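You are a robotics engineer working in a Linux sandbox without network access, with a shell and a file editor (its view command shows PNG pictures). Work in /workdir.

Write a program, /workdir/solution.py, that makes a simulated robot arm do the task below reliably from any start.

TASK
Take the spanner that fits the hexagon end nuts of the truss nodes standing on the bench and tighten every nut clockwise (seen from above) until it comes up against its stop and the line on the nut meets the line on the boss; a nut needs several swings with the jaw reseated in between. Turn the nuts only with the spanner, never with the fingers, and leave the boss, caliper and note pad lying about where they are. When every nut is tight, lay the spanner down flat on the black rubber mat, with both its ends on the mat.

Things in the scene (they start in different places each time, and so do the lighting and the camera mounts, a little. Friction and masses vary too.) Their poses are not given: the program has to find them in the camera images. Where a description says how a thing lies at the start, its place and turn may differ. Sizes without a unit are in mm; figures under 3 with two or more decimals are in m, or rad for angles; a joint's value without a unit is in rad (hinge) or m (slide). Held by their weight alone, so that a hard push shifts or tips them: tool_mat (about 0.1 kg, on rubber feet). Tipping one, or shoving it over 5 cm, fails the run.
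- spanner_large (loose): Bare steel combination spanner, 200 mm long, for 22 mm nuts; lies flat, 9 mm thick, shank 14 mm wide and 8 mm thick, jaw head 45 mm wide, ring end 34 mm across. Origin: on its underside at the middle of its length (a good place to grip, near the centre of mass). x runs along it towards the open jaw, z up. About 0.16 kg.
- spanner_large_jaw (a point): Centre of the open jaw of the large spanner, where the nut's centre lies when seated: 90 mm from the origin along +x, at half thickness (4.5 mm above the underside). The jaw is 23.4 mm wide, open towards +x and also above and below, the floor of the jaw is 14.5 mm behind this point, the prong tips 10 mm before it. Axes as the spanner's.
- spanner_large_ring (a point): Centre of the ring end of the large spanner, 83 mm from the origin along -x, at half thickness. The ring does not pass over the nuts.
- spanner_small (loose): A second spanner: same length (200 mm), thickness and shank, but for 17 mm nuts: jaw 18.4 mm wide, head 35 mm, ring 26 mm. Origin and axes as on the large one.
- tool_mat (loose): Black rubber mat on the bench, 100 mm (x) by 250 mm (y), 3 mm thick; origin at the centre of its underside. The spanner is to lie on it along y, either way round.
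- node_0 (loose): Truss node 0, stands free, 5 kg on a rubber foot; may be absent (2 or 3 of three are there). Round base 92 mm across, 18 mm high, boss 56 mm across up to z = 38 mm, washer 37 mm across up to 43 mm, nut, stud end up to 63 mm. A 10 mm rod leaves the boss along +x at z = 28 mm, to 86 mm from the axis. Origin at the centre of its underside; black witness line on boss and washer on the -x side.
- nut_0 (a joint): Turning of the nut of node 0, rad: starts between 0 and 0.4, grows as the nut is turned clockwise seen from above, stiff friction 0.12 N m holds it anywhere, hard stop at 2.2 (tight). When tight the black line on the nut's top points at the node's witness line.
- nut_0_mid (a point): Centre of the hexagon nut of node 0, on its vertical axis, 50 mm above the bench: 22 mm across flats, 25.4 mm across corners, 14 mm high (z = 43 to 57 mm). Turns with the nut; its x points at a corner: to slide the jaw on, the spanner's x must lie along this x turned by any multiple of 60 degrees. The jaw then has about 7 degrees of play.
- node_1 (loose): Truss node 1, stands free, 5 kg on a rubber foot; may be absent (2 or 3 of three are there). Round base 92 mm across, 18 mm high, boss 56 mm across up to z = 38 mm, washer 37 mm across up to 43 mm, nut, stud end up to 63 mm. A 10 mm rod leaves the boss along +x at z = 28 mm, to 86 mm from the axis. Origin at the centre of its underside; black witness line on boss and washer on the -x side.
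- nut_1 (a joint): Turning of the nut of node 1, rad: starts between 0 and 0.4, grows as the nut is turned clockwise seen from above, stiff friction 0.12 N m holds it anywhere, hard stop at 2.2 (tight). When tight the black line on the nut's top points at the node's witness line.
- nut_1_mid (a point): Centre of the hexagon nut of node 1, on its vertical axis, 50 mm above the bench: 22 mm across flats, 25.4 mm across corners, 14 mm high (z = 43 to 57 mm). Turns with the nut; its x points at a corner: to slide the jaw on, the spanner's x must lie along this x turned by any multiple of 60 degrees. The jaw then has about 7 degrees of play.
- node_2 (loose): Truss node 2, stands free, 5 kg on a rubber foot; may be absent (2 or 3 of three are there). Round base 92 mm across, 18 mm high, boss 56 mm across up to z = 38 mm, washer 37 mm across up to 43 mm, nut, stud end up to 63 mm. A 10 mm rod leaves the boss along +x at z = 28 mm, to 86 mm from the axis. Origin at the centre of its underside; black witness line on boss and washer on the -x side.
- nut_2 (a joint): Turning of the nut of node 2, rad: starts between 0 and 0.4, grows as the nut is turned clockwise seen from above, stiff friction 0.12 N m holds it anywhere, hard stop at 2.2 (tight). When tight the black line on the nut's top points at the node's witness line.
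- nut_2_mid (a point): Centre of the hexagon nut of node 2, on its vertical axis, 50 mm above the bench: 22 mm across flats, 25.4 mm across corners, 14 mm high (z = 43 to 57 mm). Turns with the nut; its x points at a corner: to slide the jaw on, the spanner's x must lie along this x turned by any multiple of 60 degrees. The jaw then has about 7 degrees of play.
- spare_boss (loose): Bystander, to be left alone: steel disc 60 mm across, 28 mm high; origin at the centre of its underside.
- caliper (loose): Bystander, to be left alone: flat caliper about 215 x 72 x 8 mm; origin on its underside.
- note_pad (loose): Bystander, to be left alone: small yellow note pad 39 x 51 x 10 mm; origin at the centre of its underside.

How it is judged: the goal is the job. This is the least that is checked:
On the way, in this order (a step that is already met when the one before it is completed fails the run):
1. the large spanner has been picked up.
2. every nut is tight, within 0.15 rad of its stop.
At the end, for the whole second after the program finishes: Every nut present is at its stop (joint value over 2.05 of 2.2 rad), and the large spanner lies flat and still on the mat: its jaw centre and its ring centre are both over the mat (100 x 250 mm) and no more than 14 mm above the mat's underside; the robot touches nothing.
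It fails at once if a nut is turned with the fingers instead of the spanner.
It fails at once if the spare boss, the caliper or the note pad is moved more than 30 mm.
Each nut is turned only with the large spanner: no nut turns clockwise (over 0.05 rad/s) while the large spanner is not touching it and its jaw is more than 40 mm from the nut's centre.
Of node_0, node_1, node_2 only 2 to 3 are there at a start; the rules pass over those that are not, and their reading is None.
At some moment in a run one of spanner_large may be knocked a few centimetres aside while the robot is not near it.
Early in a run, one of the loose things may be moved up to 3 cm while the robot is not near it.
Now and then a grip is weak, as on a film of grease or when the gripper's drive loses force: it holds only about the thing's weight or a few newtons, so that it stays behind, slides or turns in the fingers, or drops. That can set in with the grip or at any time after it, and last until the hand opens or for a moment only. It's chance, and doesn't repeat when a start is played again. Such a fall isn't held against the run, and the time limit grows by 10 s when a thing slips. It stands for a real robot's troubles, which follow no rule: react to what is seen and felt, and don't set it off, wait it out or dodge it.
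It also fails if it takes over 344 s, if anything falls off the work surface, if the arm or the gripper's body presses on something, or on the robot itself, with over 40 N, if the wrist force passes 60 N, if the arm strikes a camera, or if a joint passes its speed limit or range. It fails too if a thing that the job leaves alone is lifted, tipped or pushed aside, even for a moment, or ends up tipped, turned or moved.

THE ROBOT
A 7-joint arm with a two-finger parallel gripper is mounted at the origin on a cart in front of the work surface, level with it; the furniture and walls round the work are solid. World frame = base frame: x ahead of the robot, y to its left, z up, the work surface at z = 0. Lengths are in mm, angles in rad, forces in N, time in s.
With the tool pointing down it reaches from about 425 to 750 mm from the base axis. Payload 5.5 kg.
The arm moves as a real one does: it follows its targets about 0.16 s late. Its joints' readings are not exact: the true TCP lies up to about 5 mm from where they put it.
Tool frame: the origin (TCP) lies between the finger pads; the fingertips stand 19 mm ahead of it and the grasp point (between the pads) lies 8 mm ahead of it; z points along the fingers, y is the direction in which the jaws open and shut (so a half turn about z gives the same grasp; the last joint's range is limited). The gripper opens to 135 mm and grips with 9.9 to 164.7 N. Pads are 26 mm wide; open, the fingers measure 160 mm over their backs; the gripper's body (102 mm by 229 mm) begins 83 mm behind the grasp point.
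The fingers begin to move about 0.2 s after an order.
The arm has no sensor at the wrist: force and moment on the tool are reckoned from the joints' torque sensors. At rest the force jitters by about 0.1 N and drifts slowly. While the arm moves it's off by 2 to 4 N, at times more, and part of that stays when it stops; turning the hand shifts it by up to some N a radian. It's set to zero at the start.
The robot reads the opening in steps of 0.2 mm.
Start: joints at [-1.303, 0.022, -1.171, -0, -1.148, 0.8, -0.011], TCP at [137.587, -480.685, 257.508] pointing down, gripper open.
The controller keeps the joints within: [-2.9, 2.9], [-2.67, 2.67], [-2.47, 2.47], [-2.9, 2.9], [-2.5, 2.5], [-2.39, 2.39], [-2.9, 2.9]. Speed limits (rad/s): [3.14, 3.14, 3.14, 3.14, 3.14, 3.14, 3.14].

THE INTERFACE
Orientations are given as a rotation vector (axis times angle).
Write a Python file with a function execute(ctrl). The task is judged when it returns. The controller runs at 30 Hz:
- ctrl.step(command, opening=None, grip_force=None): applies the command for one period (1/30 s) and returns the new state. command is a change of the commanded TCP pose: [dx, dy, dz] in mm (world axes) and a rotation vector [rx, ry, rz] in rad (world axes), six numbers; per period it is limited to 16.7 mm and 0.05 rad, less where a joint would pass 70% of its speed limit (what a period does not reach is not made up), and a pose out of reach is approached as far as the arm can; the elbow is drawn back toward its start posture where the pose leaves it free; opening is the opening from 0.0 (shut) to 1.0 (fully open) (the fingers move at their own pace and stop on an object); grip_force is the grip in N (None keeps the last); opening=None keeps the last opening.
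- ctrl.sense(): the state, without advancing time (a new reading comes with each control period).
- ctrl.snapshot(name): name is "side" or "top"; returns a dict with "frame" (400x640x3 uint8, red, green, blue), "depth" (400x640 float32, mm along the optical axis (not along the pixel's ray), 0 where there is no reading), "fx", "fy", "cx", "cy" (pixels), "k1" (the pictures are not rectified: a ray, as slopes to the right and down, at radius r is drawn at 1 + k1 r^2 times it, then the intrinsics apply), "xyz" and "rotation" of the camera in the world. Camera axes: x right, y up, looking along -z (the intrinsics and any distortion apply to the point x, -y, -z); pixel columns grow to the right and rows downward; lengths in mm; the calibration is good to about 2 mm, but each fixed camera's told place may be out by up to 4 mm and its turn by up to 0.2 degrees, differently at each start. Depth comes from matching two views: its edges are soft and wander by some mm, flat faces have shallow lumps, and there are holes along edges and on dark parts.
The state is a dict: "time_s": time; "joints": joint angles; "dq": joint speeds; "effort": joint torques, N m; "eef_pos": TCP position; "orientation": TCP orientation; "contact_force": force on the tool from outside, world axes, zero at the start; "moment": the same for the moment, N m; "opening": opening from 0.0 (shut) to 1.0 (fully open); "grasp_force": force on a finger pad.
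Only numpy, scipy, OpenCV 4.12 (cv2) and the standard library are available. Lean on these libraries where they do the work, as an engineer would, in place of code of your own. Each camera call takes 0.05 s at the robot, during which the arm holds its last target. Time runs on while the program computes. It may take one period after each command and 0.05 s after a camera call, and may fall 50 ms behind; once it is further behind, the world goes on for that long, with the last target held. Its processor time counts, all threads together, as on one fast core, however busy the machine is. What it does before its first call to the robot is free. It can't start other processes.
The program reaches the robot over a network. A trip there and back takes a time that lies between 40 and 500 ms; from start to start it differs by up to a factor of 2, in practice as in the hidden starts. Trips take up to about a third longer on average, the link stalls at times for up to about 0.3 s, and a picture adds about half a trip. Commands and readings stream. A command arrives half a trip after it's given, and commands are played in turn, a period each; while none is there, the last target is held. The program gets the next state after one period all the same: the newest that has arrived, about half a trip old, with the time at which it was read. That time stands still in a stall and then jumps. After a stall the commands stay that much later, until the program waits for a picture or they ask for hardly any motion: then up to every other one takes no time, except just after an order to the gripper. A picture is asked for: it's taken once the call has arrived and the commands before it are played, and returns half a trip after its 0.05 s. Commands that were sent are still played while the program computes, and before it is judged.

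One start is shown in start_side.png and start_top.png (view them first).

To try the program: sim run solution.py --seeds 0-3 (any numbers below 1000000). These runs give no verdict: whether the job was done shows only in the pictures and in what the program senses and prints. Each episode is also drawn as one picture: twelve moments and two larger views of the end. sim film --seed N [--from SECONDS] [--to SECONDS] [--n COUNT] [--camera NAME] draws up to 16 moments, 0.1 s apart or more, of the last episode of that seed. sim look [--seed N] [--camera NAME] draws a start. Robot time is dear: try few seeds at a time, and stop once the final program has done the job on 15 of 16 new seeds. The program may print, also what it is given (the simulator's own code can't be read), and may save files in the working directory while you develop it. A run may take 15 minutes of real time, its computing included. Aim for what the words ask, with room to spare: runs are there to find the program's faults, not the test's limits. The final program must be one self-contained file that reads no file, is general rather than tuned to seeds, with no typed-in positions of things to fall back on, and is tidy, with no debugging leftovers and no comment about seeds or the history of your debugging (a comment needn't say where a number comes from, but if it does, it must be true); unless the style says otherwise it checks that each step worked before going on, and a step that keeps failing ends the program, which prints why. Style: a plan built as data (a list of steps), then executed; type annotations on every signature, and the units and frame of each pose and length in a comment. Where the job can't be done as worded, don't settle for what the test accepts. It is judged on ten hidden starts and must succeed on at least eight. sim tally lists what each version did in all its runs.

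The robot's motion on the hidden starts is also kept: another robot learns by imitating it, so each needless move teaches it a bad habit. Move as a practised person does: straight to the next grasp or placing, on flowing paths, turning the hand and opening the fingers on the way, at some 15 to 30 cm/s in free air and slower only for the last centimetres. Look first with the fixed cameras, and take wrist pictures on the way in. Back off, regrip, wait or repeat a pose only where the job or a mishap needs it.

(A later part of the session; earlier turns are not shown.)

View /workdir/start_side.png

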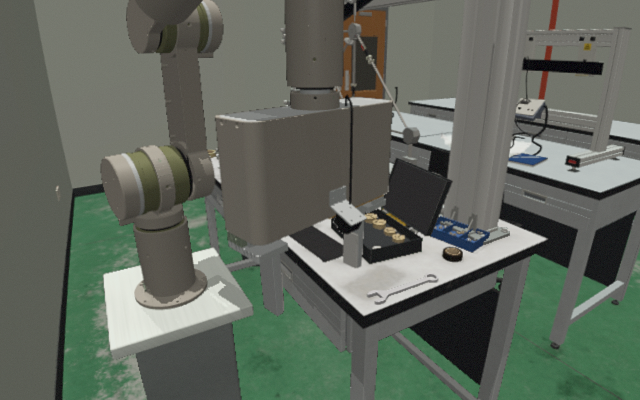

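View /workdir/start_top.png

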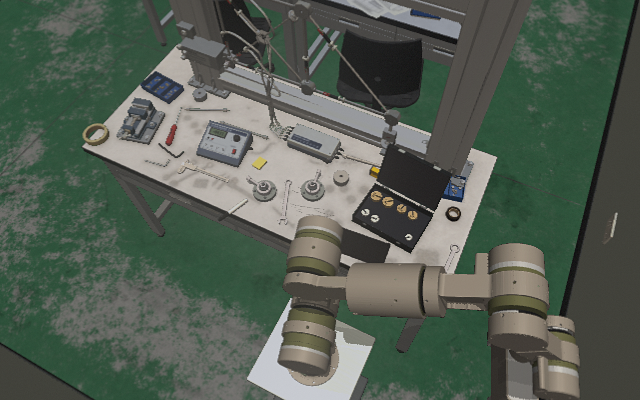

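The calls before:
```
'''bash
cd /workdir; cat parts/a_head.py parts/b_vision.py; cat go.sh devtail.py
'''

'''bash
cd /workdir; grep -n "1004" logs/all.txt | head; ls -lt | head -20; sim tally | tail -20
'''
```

```text
"""Tighten the nuts of the truss nodes with the large spanner, then lay it on the mat.

Lengths are in mm, angles in rad, forces in N and times in s. "World" is the robot's
base frame (x ahead, y left, z up, bench at z = 0); headings run anticlockwise from world x.
"""
from __future__ import annotations

from collections.abc import Callable, Iterable, Iterator
from dataclasses import dataclass, field, replace
from functools import partial
from itertools import permutations, product
from typing import Any

import cv2
import numpy as np
from scipy import ndimage
from scipy.spatial.transform import Rotation

Array = np.ndarray
cv2.setNumThreads(1)


class StepFailed(Exception):
    """A step did not do what it should; the message says why."""


def unit(heading: float) -> Array:
    """Horizontal unit vector along a heading (rad)."""
    return np.array([np.cos(heading), np.sin(heading)])


def turned(points: Array, angle: float) -> Array:
    """Plane points (..., 2) turned anticlockwise about the origin by an angle (rad)."""
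    c, s = np.cos(angle), np.sin(angle)
    return np.asarray(points, float) @ np.array([[c, s], [-s, c]])


def wrap(angle: Any, period: float = 2 * np.pi) -> Any:
    """An angle (rad) brought into the range of plus or minus half a period."""
    return (angle + period / 2) % period - period / 2


# ---------------------------------------------------------------- shapes

@dataclass(frozen=True)
class Prism:
    """An upright prism; outlines in mm in its object's frame, heights in mm above the object's underside."""
    outlines: tuple[Array, ...]  # the outer one first, then the holes
    bottom: float
    top: float
    paint: int  # prisms of the same paint look alike


def circle(radius: float, x: float = 0.0, y: float = 0.0) -> Array:
    """Outline (mm, object frame) of a circle about (x, y)."""
    return radius * unit(np.linspace(0, 2 * np.pi, 28, endpoint=False)).T + (x, y)


def box(x0: float, x1: float, half_width: float) -> Array:
    """Outline (mm, object frame) of a rectangle along x."""
    return np.array([(x0, -half_width), (x1, -half_width), (x1, half_width), (x0, half_width)], float)


def spanner_shape(jaw: float, head: float, ring: float) -> tuple[Prism, ...]:
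    """A spanner in its own frame, from the widths (mm) of its jaw, head and ring."""
    j, h, r = jaw / 2, head / 2, ring / 2
    floor = 90 - 0.62 * jaw
    arc = r * unit(np.linspace(np.pi, np.arcsin(7 / r), 10)).T + (r - 100, 0)
    half = np.vstack([arc, [(floor - 0.95 * h, 7), (floor + 1, 0.93 * h), (floor + 8, h), (92, 0.95 * h),
                            (100, j + 0.4 * (h - j)), (100, j), (floor, j)]])
    return (Prism((np.vstack([half, half[::-1] * (1, -1)]), circle(0.64 * r, r - 100)), 0, 9, 0),)


LARGE = spanner_shape(23.4, 45, 34)
SMALL = spanner_shape(18.4, 35, 26)
BASE = Prism((circle(46),), 0, 18, 0)
TOWER = (Prism((circle(28),), 18, 38, 1), Prism((circle(18.5),), 38, 43, 2),
         Prism((circle(12),), 43, 57, 3), Prism((circle(6),), 57, 63, 4))
BOLTS = tuple(Prism((circle(4, *(37 * unit(np.pi / 4 + k * np.pi / 2))),), 18, 19, 5) for k in range(4))
ROD = (Prism((box(28, 72, 4.5),), 25, 31, 6), Prism((box(72, 86, 6.5),), 24, 33, 6))
MAT = (Prism((box(-125, 125, 50),), 0, 3, 0),)  # x along its long side
NODE_BODY = (BASE, *TOWER)
NODE = (BASE, *BOLTS, *ROD, *TOWER)


# ---------------------------------------------------------------- vision

@dataclass(frozen=True)
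class Pose:
    """Where something lies, in the world."""
    xy: Array  # mm, its origin
    heading: float  # rad, its x axis
    z: float = 0.0  # mm, its underside at the origin
    slope: float = 0.0  # rise of its x axis per length
    score: float = 0.0  # how much of the picture's detail there the shape explains


class View:
    """One camera picture, with the world points of its pixels."""

    def __init__(self, shot: dict[str, Any]) -> None:
        self.shot = shot
        self.eye = np.asarray(shot["xyz"], float)  # mm, world
        self.axes = Rotation.from_rotvec(shot["rotation"]).as_matrix()
        self.grey = cv2.cvtColor(shot["frame"], cv2.COLOR_RGB2GRAY).astype(np.float32)
        depth = shot["depth"]
        rows, cols = np.indices(depth.shape, dtype=np.float32)
        drawn = np.stack([(cols - shot["cx"]) / shot["fx"], (shot["cy"] - rows) / shot["fy"]], -1)
        slope = drawn
        for _ in range(3):
            slope = drawn / (1 + shot["k1"] * (slope ** 2).sum(-1, keepdims=True))
        rays = np.dstack([slope, -np.ones_like(depth)]) @ self.axes.T
        # The depth is off by a share that is found from the bench, which lies at z = 0.
        raw = self.eye + rays * depth[..., None]
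        bench = self.bench = (depth > 0) & on_bench(raw[..., :2]) & (np.abs(raw[..., 2]) < 30) & (self.grey > 90)
        scale = self.eye[2] / (self.eye[2] - np.median(raw[bench, 2])) if bench.any() else 1.0
        self.white = float(np.percentile(self.grey[bench], 70)) if bench.any() else 255.0
        nearest = ndimage.distance_transform_edt(depth == 0, return_distances=False, return_indices=True)
        self.depth = depth[tuple(nearest)]  # mm, holes filled
        self.points = self.eye + rays * (scale * self.depth[..., None])  # mm, world
        self.height = self.points[..., 2].astype(np.float32)
        self.arm = cv2.dilate((self.height > 250).astype(np.uint8), None, iterations=3)
        self.low = np.where(self.arm, 0, cv2.medianBlur(self.height, 3))  # mm, heights without the arm

    def pixels(self, points: Array) -> Array:
        """Picture coordinates (column, row) of world points (mm)."""
        local = (points - self.eye) @ self.axes
        slope = local[..., :2] / -local[..., 2:] * (1, -1)
        slope *= 1 + self.shot["k1"] * (slope ** 2).sum(-1, keepdims=True)
        return (slope * (self.shot["fx"], self.shot["fy"]) + (self.shot["cx"], self.shot["cy"])).astype(np.float32)

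    def probe(self, image: Array, points: Array) -> Array:
        """An image's values where world points (mm) appear; not a number where the arm is in the way."""
        where = self.pixels(points.reshape(1, -1, 3))
        values, hidden = (cv2.remap(layer, where, None, cv2.INTER_LINEAR) for layer in (image, self.arm))
        return np.where(hidden, np.nan, values).reshape(points.shape[:-1])

    def rectify(self, image: Array, pose: Pose, z: float, half: tuple[int, int]) -> Array:
        """The image laid on the level plane at height z (mm): cells of CELL mm, columns along the pose's x."""
        cells = np.stack(np.meshgrid(np.arange(-half[0], half[0] + 1), np.arange(-half[1], half[1] + 1)), -1)
        xy = pose.xy + turned(CELL * cells, pose.heading)
        where = self.pixels(np.dstack([xy, np.full(xy.shape[:2], z)]))
        return cv2.remap(image, where, None, cv2.INTER_LINEAR)

    def detail(self, ceiling: float, thin: bool = False) -> Array:
        """Fine relative contrast, blank on things higher than the ceiling (mm).

        With `thin`, only narrow dark marks count, so that the borders of shadows and black things drop out.
        """
        log = np.log(self.grey + 15)
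        usable = self.height < ceiling
        if thin:
            log -= cv2.morphologyEx(log, cv2.MORPH_CLOSE, cv2.getStructuringElement(cv2.MORPH_ELLIPSE, (7, 7)))
            dark = (self.grey < 0.36 * self.white).astype(np.uint8)
            black = cv2.morphologyEx(dark, cv2.MORPH_OPEN, np.ones((3, 3), np.uint8))
            usable = ndimage.binary_erosion(usable & (self.height > -25) & (black == 0), iterations=1)
        else:
            usable &= self.grey > 0.27 * self.white
        return 0.25 * np.tanh(high_pass(log, usable) / 0.25)

    def steel(self) -> Array:
        """Three pictures of flat steel things on the bench: thin edges, tint (which shadows spare) and relief."""
        log = np.log(self.shot["frame"].astype(np.float32) + 15)
        tint = cv2.GaussianBlur(log - log.mean(-1, keepdims=True), (0, 0), 1.15)
        tint = np.clip(128 + 1000 * (tint - np.median(tint[self.bench], 0)), 0, 255).astype(np.uint8)
        odd = np.linalg.norm(tint - cv2.medianBlur(tint, 35).astype(np.float32), axis=-1)
        usable = (np.abs(self.height) < 30) & (self.grey > 0.4 * self.white)
        relief = cv2.GaussianBlur(np.clip(self.height, -15, 18), (0, 0), 0.7)
        return np.array([self.detail(30, thin=True), high_pass(-0.3 * np.tanh(odd / 11), usable, SOFT[1]),
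                         high_pass(-0.04 * relief, usable, SOFT[1])])

    def covered(self, shape: tuple[Prism, ...], pose: Pose, grow: int = 0) -> Array:
        """The pixels that a level shape's outline covers, grown (or shrunk) by some pixels."""
        mask = np.zeros(self.grey.shape, np.uint8)
        for z in (shape[0].bottom, shape[0].top):
            outline = np.insert(pose.xy + turned(shape[0].outlines[0], pose.heading), 2, z, -1)
            cv2.fillPoly(mask, [np.round(self.pixels(outline)).astype(np.int32)], 1)
        return (cv2.dilate if grow > 0 else cv2.erode)(mask, None, iterations=abs(grow)) > 0

    def changes(self, before: View, gone: Pose, mats: tuple[Pose, Pose]) -> Array:
        """As `detail`, for a picture that is dark wherever this one differs from an earlier one of the same camera.

        Allows for the spanner's place in the earlier picture (`gone`) and for the mat's places then and now.
        """
        old = cv2.inpaint(before.shot["frame"], before.covered(LARGE, gone, 3).astype(np.uint8), 3, cv2.INPAINT_TELEA)
        old = old * np.median((self.grey + 1) / (before.grey + 1))
        usable = (self.height < 100) & (before.height < 100)
        on_mat = self.covered(MAT, mats[1], -2) & usable
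        if on_mat.any():
            old[on_mat] = np.median(self.shot["frame"][on_mat], 0)
        usable &= on_mat | ~(self.covered(MAT, mats[0], 2) | self.covered(MAT, mats[1], 2))
        change = np.abs(self.shot["frame"] - old).max(-1)
        return high_pass(-0.3 * np.clip((change - 6) / 22, 0, 1), usable)


TOP, SIDE = 0, 1  # the cameras, in the order used wherever there is something per camera
CELL = 1.5  # mm, cell size of rectified pictures
SHARP, SOFT = (0.6, 2.5), (1.3, 4.0)  # px: a detail picture's own blur, and the blur taken off as background
WORK_AREA = np.array([(330.0, -400.0), (770.0, 640.0)])  # mm, world corners of the bench part within reach


def high_pass(image: Array, usable: Array, blur: float = SHARP[1]) -> Array:
    """An image less its local mean over `blur` px, and zero outside the usable pixels."""
    weight = cv2.erode(usable.astype(np.float32), np.ones((3, 3), np.uint8))
    mean = cv2.GaussianBlur(image * weight, (0, 0), blur) / (cv2.GaussianBlur(weight, (0, 0), blur) + 1e-6)
    return ((image - mean) * weight).astype(np.float32)


def on_bench(xy: Array) -> Array:
    """Which world points (mm) lie in the work area."""
    return ((xy > WORK_AREA[0]) & (xy < WORK_AREA[1])).all(-1)


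def templates(view: View, shape: tuple[Prism, ...], pose: Pose, z: float, half: tuple[int, int]) -> Iterator[Array]:
    """What each kind of face of a shape would add to `View.rectify`, (faces, rows, columns): sharp, then soft."""
    eye = turned(view.eye[:2] - pose.xy, -pose.heading)  # mm, object frame
    sub = 3
    labels = np.zeros(((2 * half[1] + 1) * sub, (2 * half[0] + 1) * sub), np.uint8)

    def drawn(outline: Array, height: float) -> Array:
        seen = eye + (outline - eye) * (view.eye[2] - z) / (view.eye[2] - pose.z - height - pose.slope * outline[:, :1])
        return np.round(16 * ((seen / CELL + half) * sub + (sub - 1) / 2)).astype(np.int32)

    for prism in shape:
        for outline in prism.outlines:
            low, high = drawn(outline, prism.bottom), drawn(outline, prism.top)
            for quad in np.stack([low, np.roll(low, 1, 0), np.roll(high, 1, 0), high], 1):
                cv2.fillConvexPoly(labels, quad, 2 * prism.paint + 1, shift=4)
        cv2.fillPoly(labels, [drawn(o, prism.top) for o in prism.outlines], 2 * prism.paint + 2, shift=4)
    faces = [2 * paint + k for paint in sorted({prism.paint for prism in shape}) for k in (1, 2)]
    size = (2 * half[0] + 1, 2 * half[1] + 1)
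    cover = np.array([cv2.resize((labels == f).astype(np.float32), size, interpolation=cv2.INTER_AREA) for f in faces])

    steps = pose.xy + turned(CELL * np.array([(0, 0), (1, 0), (0, 1)]), pose.heading)
    corner = view.pixels(np.c_[steps, np.full(3, z)])
    offsets = np.stack(np.meshgrid(*[np.arange(-20, 21)] * 2), -1) @ (corner[1:] - corner[0])
    for blurs in (SHARP, SOFT):
        fine, coarse = (np.exp(-0.5 * (offsets ** 2).sum(-1) / s ** 2) for s in blurs)
        kernel = (fine / fine.sum() - coarse / coarse.sum()).astype(np.float32)
        yield np.array([cv2.filter2D(c, -1, kernel, borderType=cv2.BORDER_CONSTANT) for c in cover])


def summit(values: Array) -> float:
    """Place of the top of a parabola through three neighbouring values, from the middle one."""
    bend = values[0] - 2 * values[1] + values[2] if len(values) == 3 else 0.0
    return float(np.clip((values[0] - values[2]) / (2 * bend), -1, 1)) if bend < 0 else 0.0


def slide(view: View, detail: Array, shape: tuple[Prism, ...], pose: Pose, reach: tuple[float, float]) -> Pose:
    """The best match of a shape within reach (mm, along and across) of a pose, at that pose's heading.

    `detail` is a sharp picture from the view, or a stack of one sharp and some soft ones.
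    """
    top = max(prism.top for prism in shape)
    z = pose.z + top / 2
    lean = np.abs(turned(view.eye[:2] - pose.xy, -pose.heading)) / (view.eye[2] - z) * (top / 2 + 100 * abs(pose.slope))
    extent = np.abs(np.vstack([prism.outlines[0] for prism in shape])).max(0) + lean + 10
    half = tuple(int(n) for n in extent / CELL)
    margin = tuple(int(np.ceil(r / CELL)) for r in reach)
    shares = []
    layers = detail.reshape(-1, *view.grey.shape)
    for group, faces in zip(filter(len, (layers[:1], layers[1:])), templates(view, shape, pose, z, half)):
        near = cv2.dilate((np.abs(faces).max(0) > 0.12).astype(np.float32), np.ones((5, 5), np.uint8))
        flat = (faces * near).reshape(len(faces), -1)
        power, mix = np.linalg.eigh(flat @ flat.T)
        basis = ((mix / np.sqrt(power + 0.5)).T @ flat).reshape(faces.shape).astype(np.float32)
        for layer in group:
            picture = view.rectify(layer, pose, z, (half[0] + margin[0], half[1] + margin[1]))
            explained = sum(cv2.matchTemplate(picture, b, cv2.TM_CCORR) ** 2 for b in basis)
            present = cv2.matchTemplate(picture ** 2, near, cv2.TM_CCORR) + 0.02 ** 2 * near.sum()
            sides_dark = cv2.matchTemplate(picture, faces[0] * near, cv2.TM_CCORR) < 0
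            shares.append(explained / present * sides_dark)
    score = np.linalg.norm(shares, axis=0)
    row, col = np.unravel_index(np.argmax(score), score.shape)
    shift = (col + summit(score[row, col - 1:col + 2]) - margin[0],
             row + summit(score[row - 1:row + 2, col]) - margin[1])
    return replace(pose, xy=pose.xy + turned(CELL * np.array(shift), pose.heading), score=float(score[row, col]))
< truncated lines 278-294 >
...side), 52), (*(xy - aside), 52)])
    boss, nut, *beside = view.probe(view.low, probes)
    return float(np.minimum(boss, nut) - np.nanmax([0, *beside]) - 3 * np.maximum(nut - 60, 0))


def find_nodes(views: tuple[View, ...]) -> list[tuple[Pose, ...]]:
    """The truss nodes, a pose per camera, headed along their rods: slim towers in depth that look like a node."""
    details = [view.detail(100) for view in views]
    towers = []
    for view in views:
        smooth = cv2.GaussianBlur(np.clip(view.low, -20, 90), (0, 0), 2)
        peaks = (smooth == cv2.dilate(smooth, np.ones((11, 11)))) & (smooth > 30) & (smooth < 75)
        towers += [(standing_out(view, xy), xy) for xy in view.points[peaks & on_bench(view.points[..., :2]), :2]]
    nodes: list[tuple[Pose, ...]] = []
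    for _, xy in sorted((tower for tower in towers if tower[0] > 5), key=lambda tower: -tower[0]):
        if any(np.linalg.norm(xy - node[TOP].xy) < 60 for node in nodes):
            continue
        bodies = [slide(view, detail, NODE_BODY, Pose(xy, 0.0), (26, 26)) for view, detail in zip(views, details)]
        rises = [rise for view, body in zip(views, bodies) if np.isfinite(rise := standing_out(view, body.xy))]
        if (rises and min(rises) > 5 and np.mean(rises) > 15 and sum(body.score for body in bodies) > 0.42
                and (len(rises) == 1 or np.linalg.norm(bodies[TOP].xy - bodies[SIDE].xy) < 28)):
            heading = find_rod(views, bodies)
            nodes.append(tuple(slide(view, detail, NODE, replace(body, heading=heading), (3, 3))
                               for view, detail, body in zip(views, details, bodies)))
    return nodes


def find_rod(views: tuple[View, ...], bodies: list[Pose]) -> float:
    """Heading (rad, world) of a node's rod: a ridge in depth, light over the base, and midway between two bolts."""
    headings = np.linspace(-np.pi, np.pi, 120, endpoint=False)
    spokes = np.insert(unit(headings).T, 2, 0, -1)
    logs = [np.log(view.grey + 15) for view in views]

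    def above_flanks(camera: int, image: Array, radii: tuple[float, float], flank: float) -> Array:
        """An image along each spoke, between two radii (mm), less what is `flank` mm to either side of it."""
        view, hub = views[camera], np.r_[bodies[camera].xy, 28]
        line = hub + np.linspace(*radii, 8)[:, None, None] * spokes
        across = np.cross(spokes, hub - view.eye)
        across *= flank / np.linalg.norm(across, axis=-1, keepdims=True)
        return view.probe(image, line) - view.probe(image, np.array([line + across, line - across]))

    def bolts(camera: int) -> Array:
        """How dark the base is where each heading would put the four bolts."""
        ring = np.insert(bodies[camera].xy + 37 * unit(headings + np.pi / 4).T, 2, 19, -1)
        shade = views[camera].probe(logs[camera], ring)
        spots = np.clip(np.nan_to_num((np.roll(shade, 4) + np.roll(shade, -4)) / 2 - shade), -0.15, 0.15)
        return np.tile(spots.reshape(4, -1).sum(0), 4)

    top_ridge, side_ridge = (above_flanks(k, np.minimum(views[k].low, 36), (55, 82), 16) for k in (TOP, SIDE))
    cues = (np.nan_to_num(0.25 * top_ridge, nan=1.5) + np.nan_to_num(0.06 * side_ridge)
            + np.nan_to_num(6 * above_flanks(TOP, logs[TOP], (31, 45), 7), nan=0.5)
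            + np.nan_to_num(10 * np.abs(above_flanks(TOP, logs[TOP], (48, 80), 5.5)), nan=1.5))
    evidence = cues.mean((0, 1)) + 2.7 * (bolts(TOP) + bolts(SIDE))
    best = int(np.argmax(evidence))
    between = summit(evidence.take([best - 1, best, best + 1], mode="wrap"))
    return float(headings[best] + between * (headings[1] - headings[0]))


def find_mat(view: View) -> Pose | None:
    """The mat, headed along its long side: a flat black rectangle of its size."""
    centre = Pose(WORK_AREA.mean(0), 0.0)
    half = ((WORK_AREA[1] - WORK_AREA[0]) / 2 / CELL).astype(int)
    found = []
    for level in (0.3, 0.42, 0.55):
        black = (view.grey < level * view.white) & (view.height < 14)
        mask = (view.rectify(black.astype(np.float32), centre, 3, tuple(half)) > 0.5).astype(np.uint8)
        mask = cv2.morphologyEx(mask, cv2.MORPH_CLOSE, np.ones((3, 3), np.uint8))
        mask = cv2.morphologyEx(mask, cv2.MORPH_OPEN, np.ones((31, 31), np.uint8))
        for contour in cv2.findContours(mask, cv2.RETR_EXTERNAL, cv2.CHAIN_APPROX_SIMPLE)[0]:
            middle, sides, degrees = cv2.minAreaRect(contour)
            misfit = np.abs(np.sort(sides) * CELL - (100, 250)).max()
            if misfit < 25:
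                heading = np.radians(degrees) + (np.pi / 2 if sides[1] > sides[0] else 0)
                found.append(Pose(centre.xy + CELL * (np.array(middle) - half), heading, score=-misfit))
    return max(found, key=lambda p: p.score, default=None)


def both_ways(pose: Pose) -> tuple[Pose, Pose]:
    """A pose, and the same one turned end for end."""
    return pose, replace(pose, heading=pose.heading + np.pi)


def distinct(poses: Iterable[Pose], apart: tuple[float, float]) -> list[Pose]:
    """The poses that are not parallel to an earlier one and within a distance (mm, along and across) of it."""
    kept: list[Pose] = []
    for pose in poses:
        if not any((np.abs(turned(pose.xy - p.xy, -p.heading)) < apart).all()
                   and abs(wrap(pose.heading - p.heading, np.pi)) < 0.06 for p in kept):
            kept.append(pose)
    return kept


def find_bars(view: View, detail: Array, allowed: Array, count: int) -> list[Pose]:
    """Long straight streaks among the allowed pixels, the clearest first: places where a spanner may lie."""
    centre = Pose(WORK_AREA.mean(0), 0.0)
    half = ((WORK_AREA[1] - WORK_AREA[0]) / 2 / CELL).astype(int)
    plan = view.rectify(np.clip(detail, -0.08, 0.08), centre, 5, tuple(half))[::2, ::2]
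    open_bench = cv2.blur(view.rectify(allowed.astype(np.float32), centre, 5, tuple(half))[::2, ::2], (17, 17)) > 0.8
    size = int(np.hypot(*plan.shape))
    headings = np.arange(0, 180, 3)
    energies = []
    for degrees in headings:
        turn = cv2.getRotationMatrix2D(tuple(half / 2), float(degrees), 1)
        turn[:, 2] += size / 2 - half / 2
        level = cv2.warpAffine(plan, turn, (size, size))
        straight = cv2.GaussianBlur(cv2.blur(level, (39, 1)) ** 2, (1, 11), 0, sigmaY=2.5)
        energy = straight / (cv2.blur(level ** 2, (39, 11)) + 1.5e-3)
        energies.append(cv2.warpAffine(energy, turn, plan.shape[::-1], flags=cv2.WARP_INVERSE_MAP))
    stack = np.array(energies)
    best = stack.max(0) * open_bench
    bars: list[Pose] = []
    peaks = np.argwhere((best == ndimage.maximum_filter(best, 9)) & (best > 0.05))
    for row, col in peaks[np.argsort(-best[tuple(peaks.T)])]:
        k = int(np.argmax(stack[:, row, col]))
        heading = np.radians(headings[k] + 3 * summit(stack[:, row, col].take([k - 1, k, k + 1], mode="wrap")))
        xy = centre.xy + CELL * (2 * np.array([col, row]) - half)
        if not any((np.abs(turned(xy - bar.xy, -bar.heading)) < (45, 12)).all() for bar in bars):
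            bars.append(Pose(xy, float(heading)))
    return bars[:count]


@dataclass(frozen=True)
class Sighting:
    """Something on the bench that looks like a spanner."""
    per_view: tuple[Pose, ...]  # where each camera puts it, if it is the large one
    score: float  # of both cameras together
    edges: float  # how well its edges alone match, summed over the cameras
    largeness: float  # how many times better they match the large spanner's than the small one's


def find_spanners(views: tuple[View, ...], count: int) -> Iterator[Sighting]:
    """Up to `count` things on the bench that look most like the large spanner, the likeliest first."""
    details = [view.steel() for view in views]
    rough = []
    for view, detail in zip(views, details):
        open_bench = (view.grey > 0.4 * view.white) & (np.abs(view.height) < 22)
        for bar in distinct((bar for layer in detail for bar in find_bars(view, layer, open_bench, count)), (25, 8)):
            worse, better = sorted((slide(view, detail, LARGE, end, (55, 18)) for end in both_ways(bar)),
                                   key=lambda p: p.score)
            rough.append(replace(better, score=2 * better.score - worse.score))  # a mere line fits both ways round

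    def joint(poses: Iterable[Pose]) -> float:
        return float(np.linalg.norm([p.score for p in poses]))

    for place in distinct(sorted(rough, key=lambda p: -p.score), (45, 20))[:count]:
        poses = max(([fit(v, d, LARGE, end, (22, 18), 0.025, 2) for v, d in zip(views, details)]
                     for end in both_ways(place)), key=joint)
        large = sum(slide(v, d[0], LARGE, p, (4, 3)).score for v, d, p in zip(views, details, poses))
        small = max(sum(fit(v, d[0], SMALL, p, (30, 10), 0.025, 1).score for v, d, p in zip(views, details, ends))
                    for ends in zip(*map(both_ways, poses)))
        yield Sighting(tuple(poses), joint(poses), large, large / (small + 0.01))


def find_large_spanner(views: tuple[View, ...], count: int = 8) -> Sighting | None:
    """The spanner lying on the bare bench that is clearly the large one, among `count` candidates."""
    large = []
    for sighting in find_spanners(views, count):
        if sighting.score > 0.75 and sighting.largeness > 1.2:
            return sighting
        if sighting.score > 0.6 and sighting.largeness > 1.08:
            large.append(sighting)
    return max(large, key=lambda s: s.score * (s.largeness - 1), default=None)


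def find_fallen_spanner(views: tuple[View, ...], changes: list[Array], last: Pose, parallax: Array,
                        rests: Callable[[Pose, float], bool]) -> tuple[Pose, ...] | None:
    """The large spanner, level or propped up, with the help of pictures of what has changed; a pose per camera.

    `last` is where it left the hand; `parallax` (mm, world) is the side camera's places less the top one's;
    `rests` tells whether something would hold it up in a pose, give or take a distance (mm).
    """
    bars = [find_bars(view, change, view.height < 100, 2) for view, change in zip(views, changes)]
    guesses = []  # camera, pose, reach (mm)
    for ring_z, jaw_z in ((0, 0), (0, 21), (0, 44), (21, 44), (44, 44), (25, 0), (44, 0)):
        z, slope = (ring_z + jaw_z) / 2, (jaw_z - ring_z) / 180
        for k, view in enumerate(views):
            guesses += [(k, Pose(last.xy + (k - 0.5) * parallax, last.heading + turn, z, slope), (36, 36))
                        for turn in np.arange(-0.32, 0.33, 0.08)]
            for bar, flip in product(bars[k], (0, np.pi)):
                lean = (bar.xy - view.eye[:2]) / view.eye[2]  # how far a raised point seems shifted, per height
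                skew = np.arcsin(slope * turned(lean, -bar.heading - flip)[1])
                guesses.append((k, Pose(bar.xy - z * lean, bar.heading + flip - skew, z, slope), (60, 18)))
    matches = [(k, slide(views[k], changes[k], LARGE, pose, reach))
               for k, pose, reach in guesses if rests(pose, reach[1])]
    matches = sorted((m for m in matches if rests(m[1], 0)), key=lambda m: -m[1].score)

    # A shadow is a change too, but it lacks the spanner's edges, and only one camera puts it there.
    edges = [view.detail(100, thin=True) * (cv2.blur(np.abs(change), (5, 5)) > 0.015)
             for view, change in zip(views, changes)]

    def polish(k: int, pose: Pose, reach: float) -> Pose:
        both = [fit(views[k], picture[k], LARGE, pose, (reach, reach), 0.03, 1) for picture in (changes, edges)]
        return replace(max(both, key=lambda p: p.score), score=(both[0].score + both[1].score) / 2)

    options = []
    for k in (TOP, SIDE):
        for _, match in [m for m in matches if m[0] == k][:6]:
            here = polish(k, match, 6)
            there = polish(1 - k, replace(here, xy=here.xy + (1 - 2 * k) * parallax), 10)
            options.append((there, here) if k == SIDE else (here, there))

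    def merit(poses: tuple[Pose, ...]) -> float:
        as_dropped = abs(wrap(poses[0].heading - last.heading)) < 0.4 and np.linalg.norm(poses[0].xy - last.xy) < 60
        return sum(p.score for p in poses) + min(p.score for p in poses) + 0.1 * as_dropped

    return max(options, key=merit, default=None)
#!/bin/bash
# go.sh seeds [extra file]
cd /workdir; cat parts/[a-e]_*.py > solution.py; cat solution.py devtail.py $2 > run.py
sim run run.py --seeds $1 > logs/last.txt; cat logs/last.txt >> logs/all.txt
python3 - <<'P'
import re,os
t=open('logs/last.txt').read()
for b in re.split(r'(?m)^(?=seed \d+: )',t):
    m=re.match(r'seed (\d+)',b); k=re.search(r'KEY (\d+)',b)
    if m and k: os.replace('logs/r%s.pkl'%k[1],'logs/s%s.pkl'%m[1])
print(re.sub(r"  peaks \(.*?\): |  printed:\n|.*KEY.*\n|.*drawn, pic.*\n","",t))
P


# ======== dev harness
import pickle, time, os, sys, traceback
_exec=execute
class Rec:
    def __init__(s,c): s.c=c; s.log=[]; s.pics=[]; s.job=None; s.notes=[]
    def sense(s): return s.c.sense()
    def snapshot(s,n):
        r=s.c.snapshot(n); s.pics.append((n,s.c.sense()['time_s'],sys._getframe(2).f_code.co_name,r)); return r
    def step(s,cmd,op=None,gf=None):
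        if HOOK: cmd,op,gf=HOOK(s,cmd,op,gf)
        st=s.c.step(cmd,op,gf); a=s.job.arm; f=sys._getframe(2); names=[]
        while f and f.f_code.co_name not in('run_step','execute'): names.append(f.f_code.co_name); f=f.f_back
        s.log.append((a.tcp.copy(),a.heading+np.pi,st,[n for n in names if n not in('glide','hold')][0] if len(names)>1 or names[0] not in('glide','hold') else 'dev')); return st
HOOK=None; POST=True
def wrapm(name,fmt):
    o=getattr(Job,name)
    def f(self,*a):
        t=self.arm.now.time; L=self.lever
        try: r=o(self,*a)
        except StepFailed:
            raise
        print('   %.1f-%.1f %s'%(t,self.arm.now.time,name),fmt(self,a,r,L)); return r
    setattr(Job,name,f)
wrapm('seat',lambda j,a,r,L:'h %.0f resid %s'%(np.degrees(a[1]),turned(r-a[0],-a[1]).round(1)))
wrapm('swing',lambda j,a,r,L:'to %.0f L %.1f>%.1f dC %s'%(np.degrees(a[1].end),L,j.lever,(r-a[0]).round(1)))
wrapm('grasp',lambda j,a,r,L:'gz %.1f al %.0f at %s h %.0f'%(j.grip_z,j.along,j.arm.tcp.round(),np.degrees(j.arm.heading)))
def execute(ctrl):
    rec=Rec(ctrl); oi=Job.__init__
    def init(self,*a): oi(self,*a); rec.job=self
    Job.__init__=init
    try:
        _exec(rec); j=rec.job; print('END %.1f'%j.arm.now.time,'offset',j.offset.round(1),'parallax',j.parallax.round(1))
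        if POST: j.arm.needed=None; j.tries=0; j.go_to_lookout()
    except Exception: traceback.print_exc(file=sys.stdout)
    finally:
        j=rec.job; key=int(-1000*rec.pics[0][3]['xyz'][0]); print('KEY',key)
        pickle.dump((rec.log,rec.pics,[(n.pose.xy,n.pose.heading,n.seen[0].xy) for n in j.nodes]),open('logs/r%d.pkl'%key,'wb'))

_et=endwise_travel
def endwise_travel(t):
    r=_et(t); print('      travel %.1f'%r); return r
```

```text
1179:    KEY 310045
1791:seed 1004: ran (176.8 s, 8.89 s of it while the program computed)
1906:seed 1004 drawn, picture: /workdir/pics/film_192_1004.png
total 1172
drwxr-xr-x 2 agent agent   4096 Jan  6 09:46 logs
drwxr-xr-x 2 agent agent  12288 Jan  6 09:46 pics
-rw-r--r-- 1 agent agent  75331 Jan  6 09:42 run.py
-rw-r--r-- 1 agent agent  73217 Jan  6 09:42 solution.py
-rw-r--r-- 1 agent agent   1997 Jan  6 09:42 chk.py
-rw-r--r-- 1 agent agent    354 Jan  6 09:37 x_e.py
-rw-r--r-- 1 agent agent    215 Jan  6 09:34 x_more.py
-rw-r--r-- 1 agent agent    908 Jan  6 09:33 t31.py
-rw-r--r-- 1 agent agent    821 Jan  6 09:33 nuts2.py
-rw-r--r-- 1 agent agent    870 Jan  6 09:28 t10.py
-rw-r--r-- 1 agent agent    915 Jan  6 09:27 t30.py
drwxr-xr-x 2 agent agent   4096 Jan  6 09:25 parts
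-rw-r--r-- 1 agent agent    702 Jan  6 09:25 t23.py
-rw-r--r-- 1 agent agent    848 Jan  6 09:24 t29.py
-rw-r--r-- 1 agent agent    885 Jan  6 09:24 t21.py
-rw-r--r-- 1 agent agent   1744 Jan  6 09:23 t18.py
drwxr-xr-x 2 agent agent   4096 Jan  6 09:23 looks
-rw-r--r-- 1 agent agent     85 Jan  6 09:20 x_look.py
-rw-r--r-- 1 agent agent   3473 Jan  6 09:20 t28.py
versions 1-17: 80 runs
version 18, run.py: 1 runs, on seeds 100; peak wrist force 26 N, highest fall 0 mm, largest shift of a thing to be left alone 0 mm
version 19, run.py: 1 runs, on seeds 103; peak wrist force 16 N, highest fall 0 mm, largest shift of a thing to be left alone 0 mm
version 20, run.py: 1 runs, on seeds 101; peak wrist force 28 N, highest fall 0 mm, largest shift of a thing to be left alone 0 mm
version 21, run.py: 1 runs, on seeds 103; peak wrist force 21 N, highest fall 0 mm, largest shift of a thing to be left alone 0 mm
version 22, run.py: 2 runs, on seeds 4,100; peak wrist force 20 N, highest fall 0 mm, largest shift of a thing to be left alone 0 mm
version 23, run.py: 4 runs, on seeds 200-203; peak wrist force 28 N, highest fall 0 mm, largest shift of a thing to be left alone 0 mm
version 24, run.py: 40 runs, on seeds 300-339; peak wrist force 2 N, highest fall 0 mm, largest shift of a thing to be left alone 0 mm
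version 25, run.py: 48 runs, on seeds 400-447; peak wrist force 2 N, highest fall 0 mm, largest shift of a thing to be left alone 0 mm
version 26, run.py: 4 runs, on seeds 303,417,428,441; peak wrist force 27 N, highest fall 0 mm, largest shift of a thing to be left alone 0 mm
version 27, run.py: 1 runs, on seeds 303; peak wrist force 24 N, highest fall 0 mm, largest shift of a thing to be left alone 0 mm
version 28, run.py: 1 runs, on seeds 103; peak wrist force 22 N, highest fall 0 mm, largest shift of a thing to be left alone 0 mm
version 29, run.py: 8 runs, on seeds 1000-1007; peak wrist force 45 N, highest fall 0 mm, largest shift of a thing to be left alone 0 mm
The program as it stands hasn't run.
```

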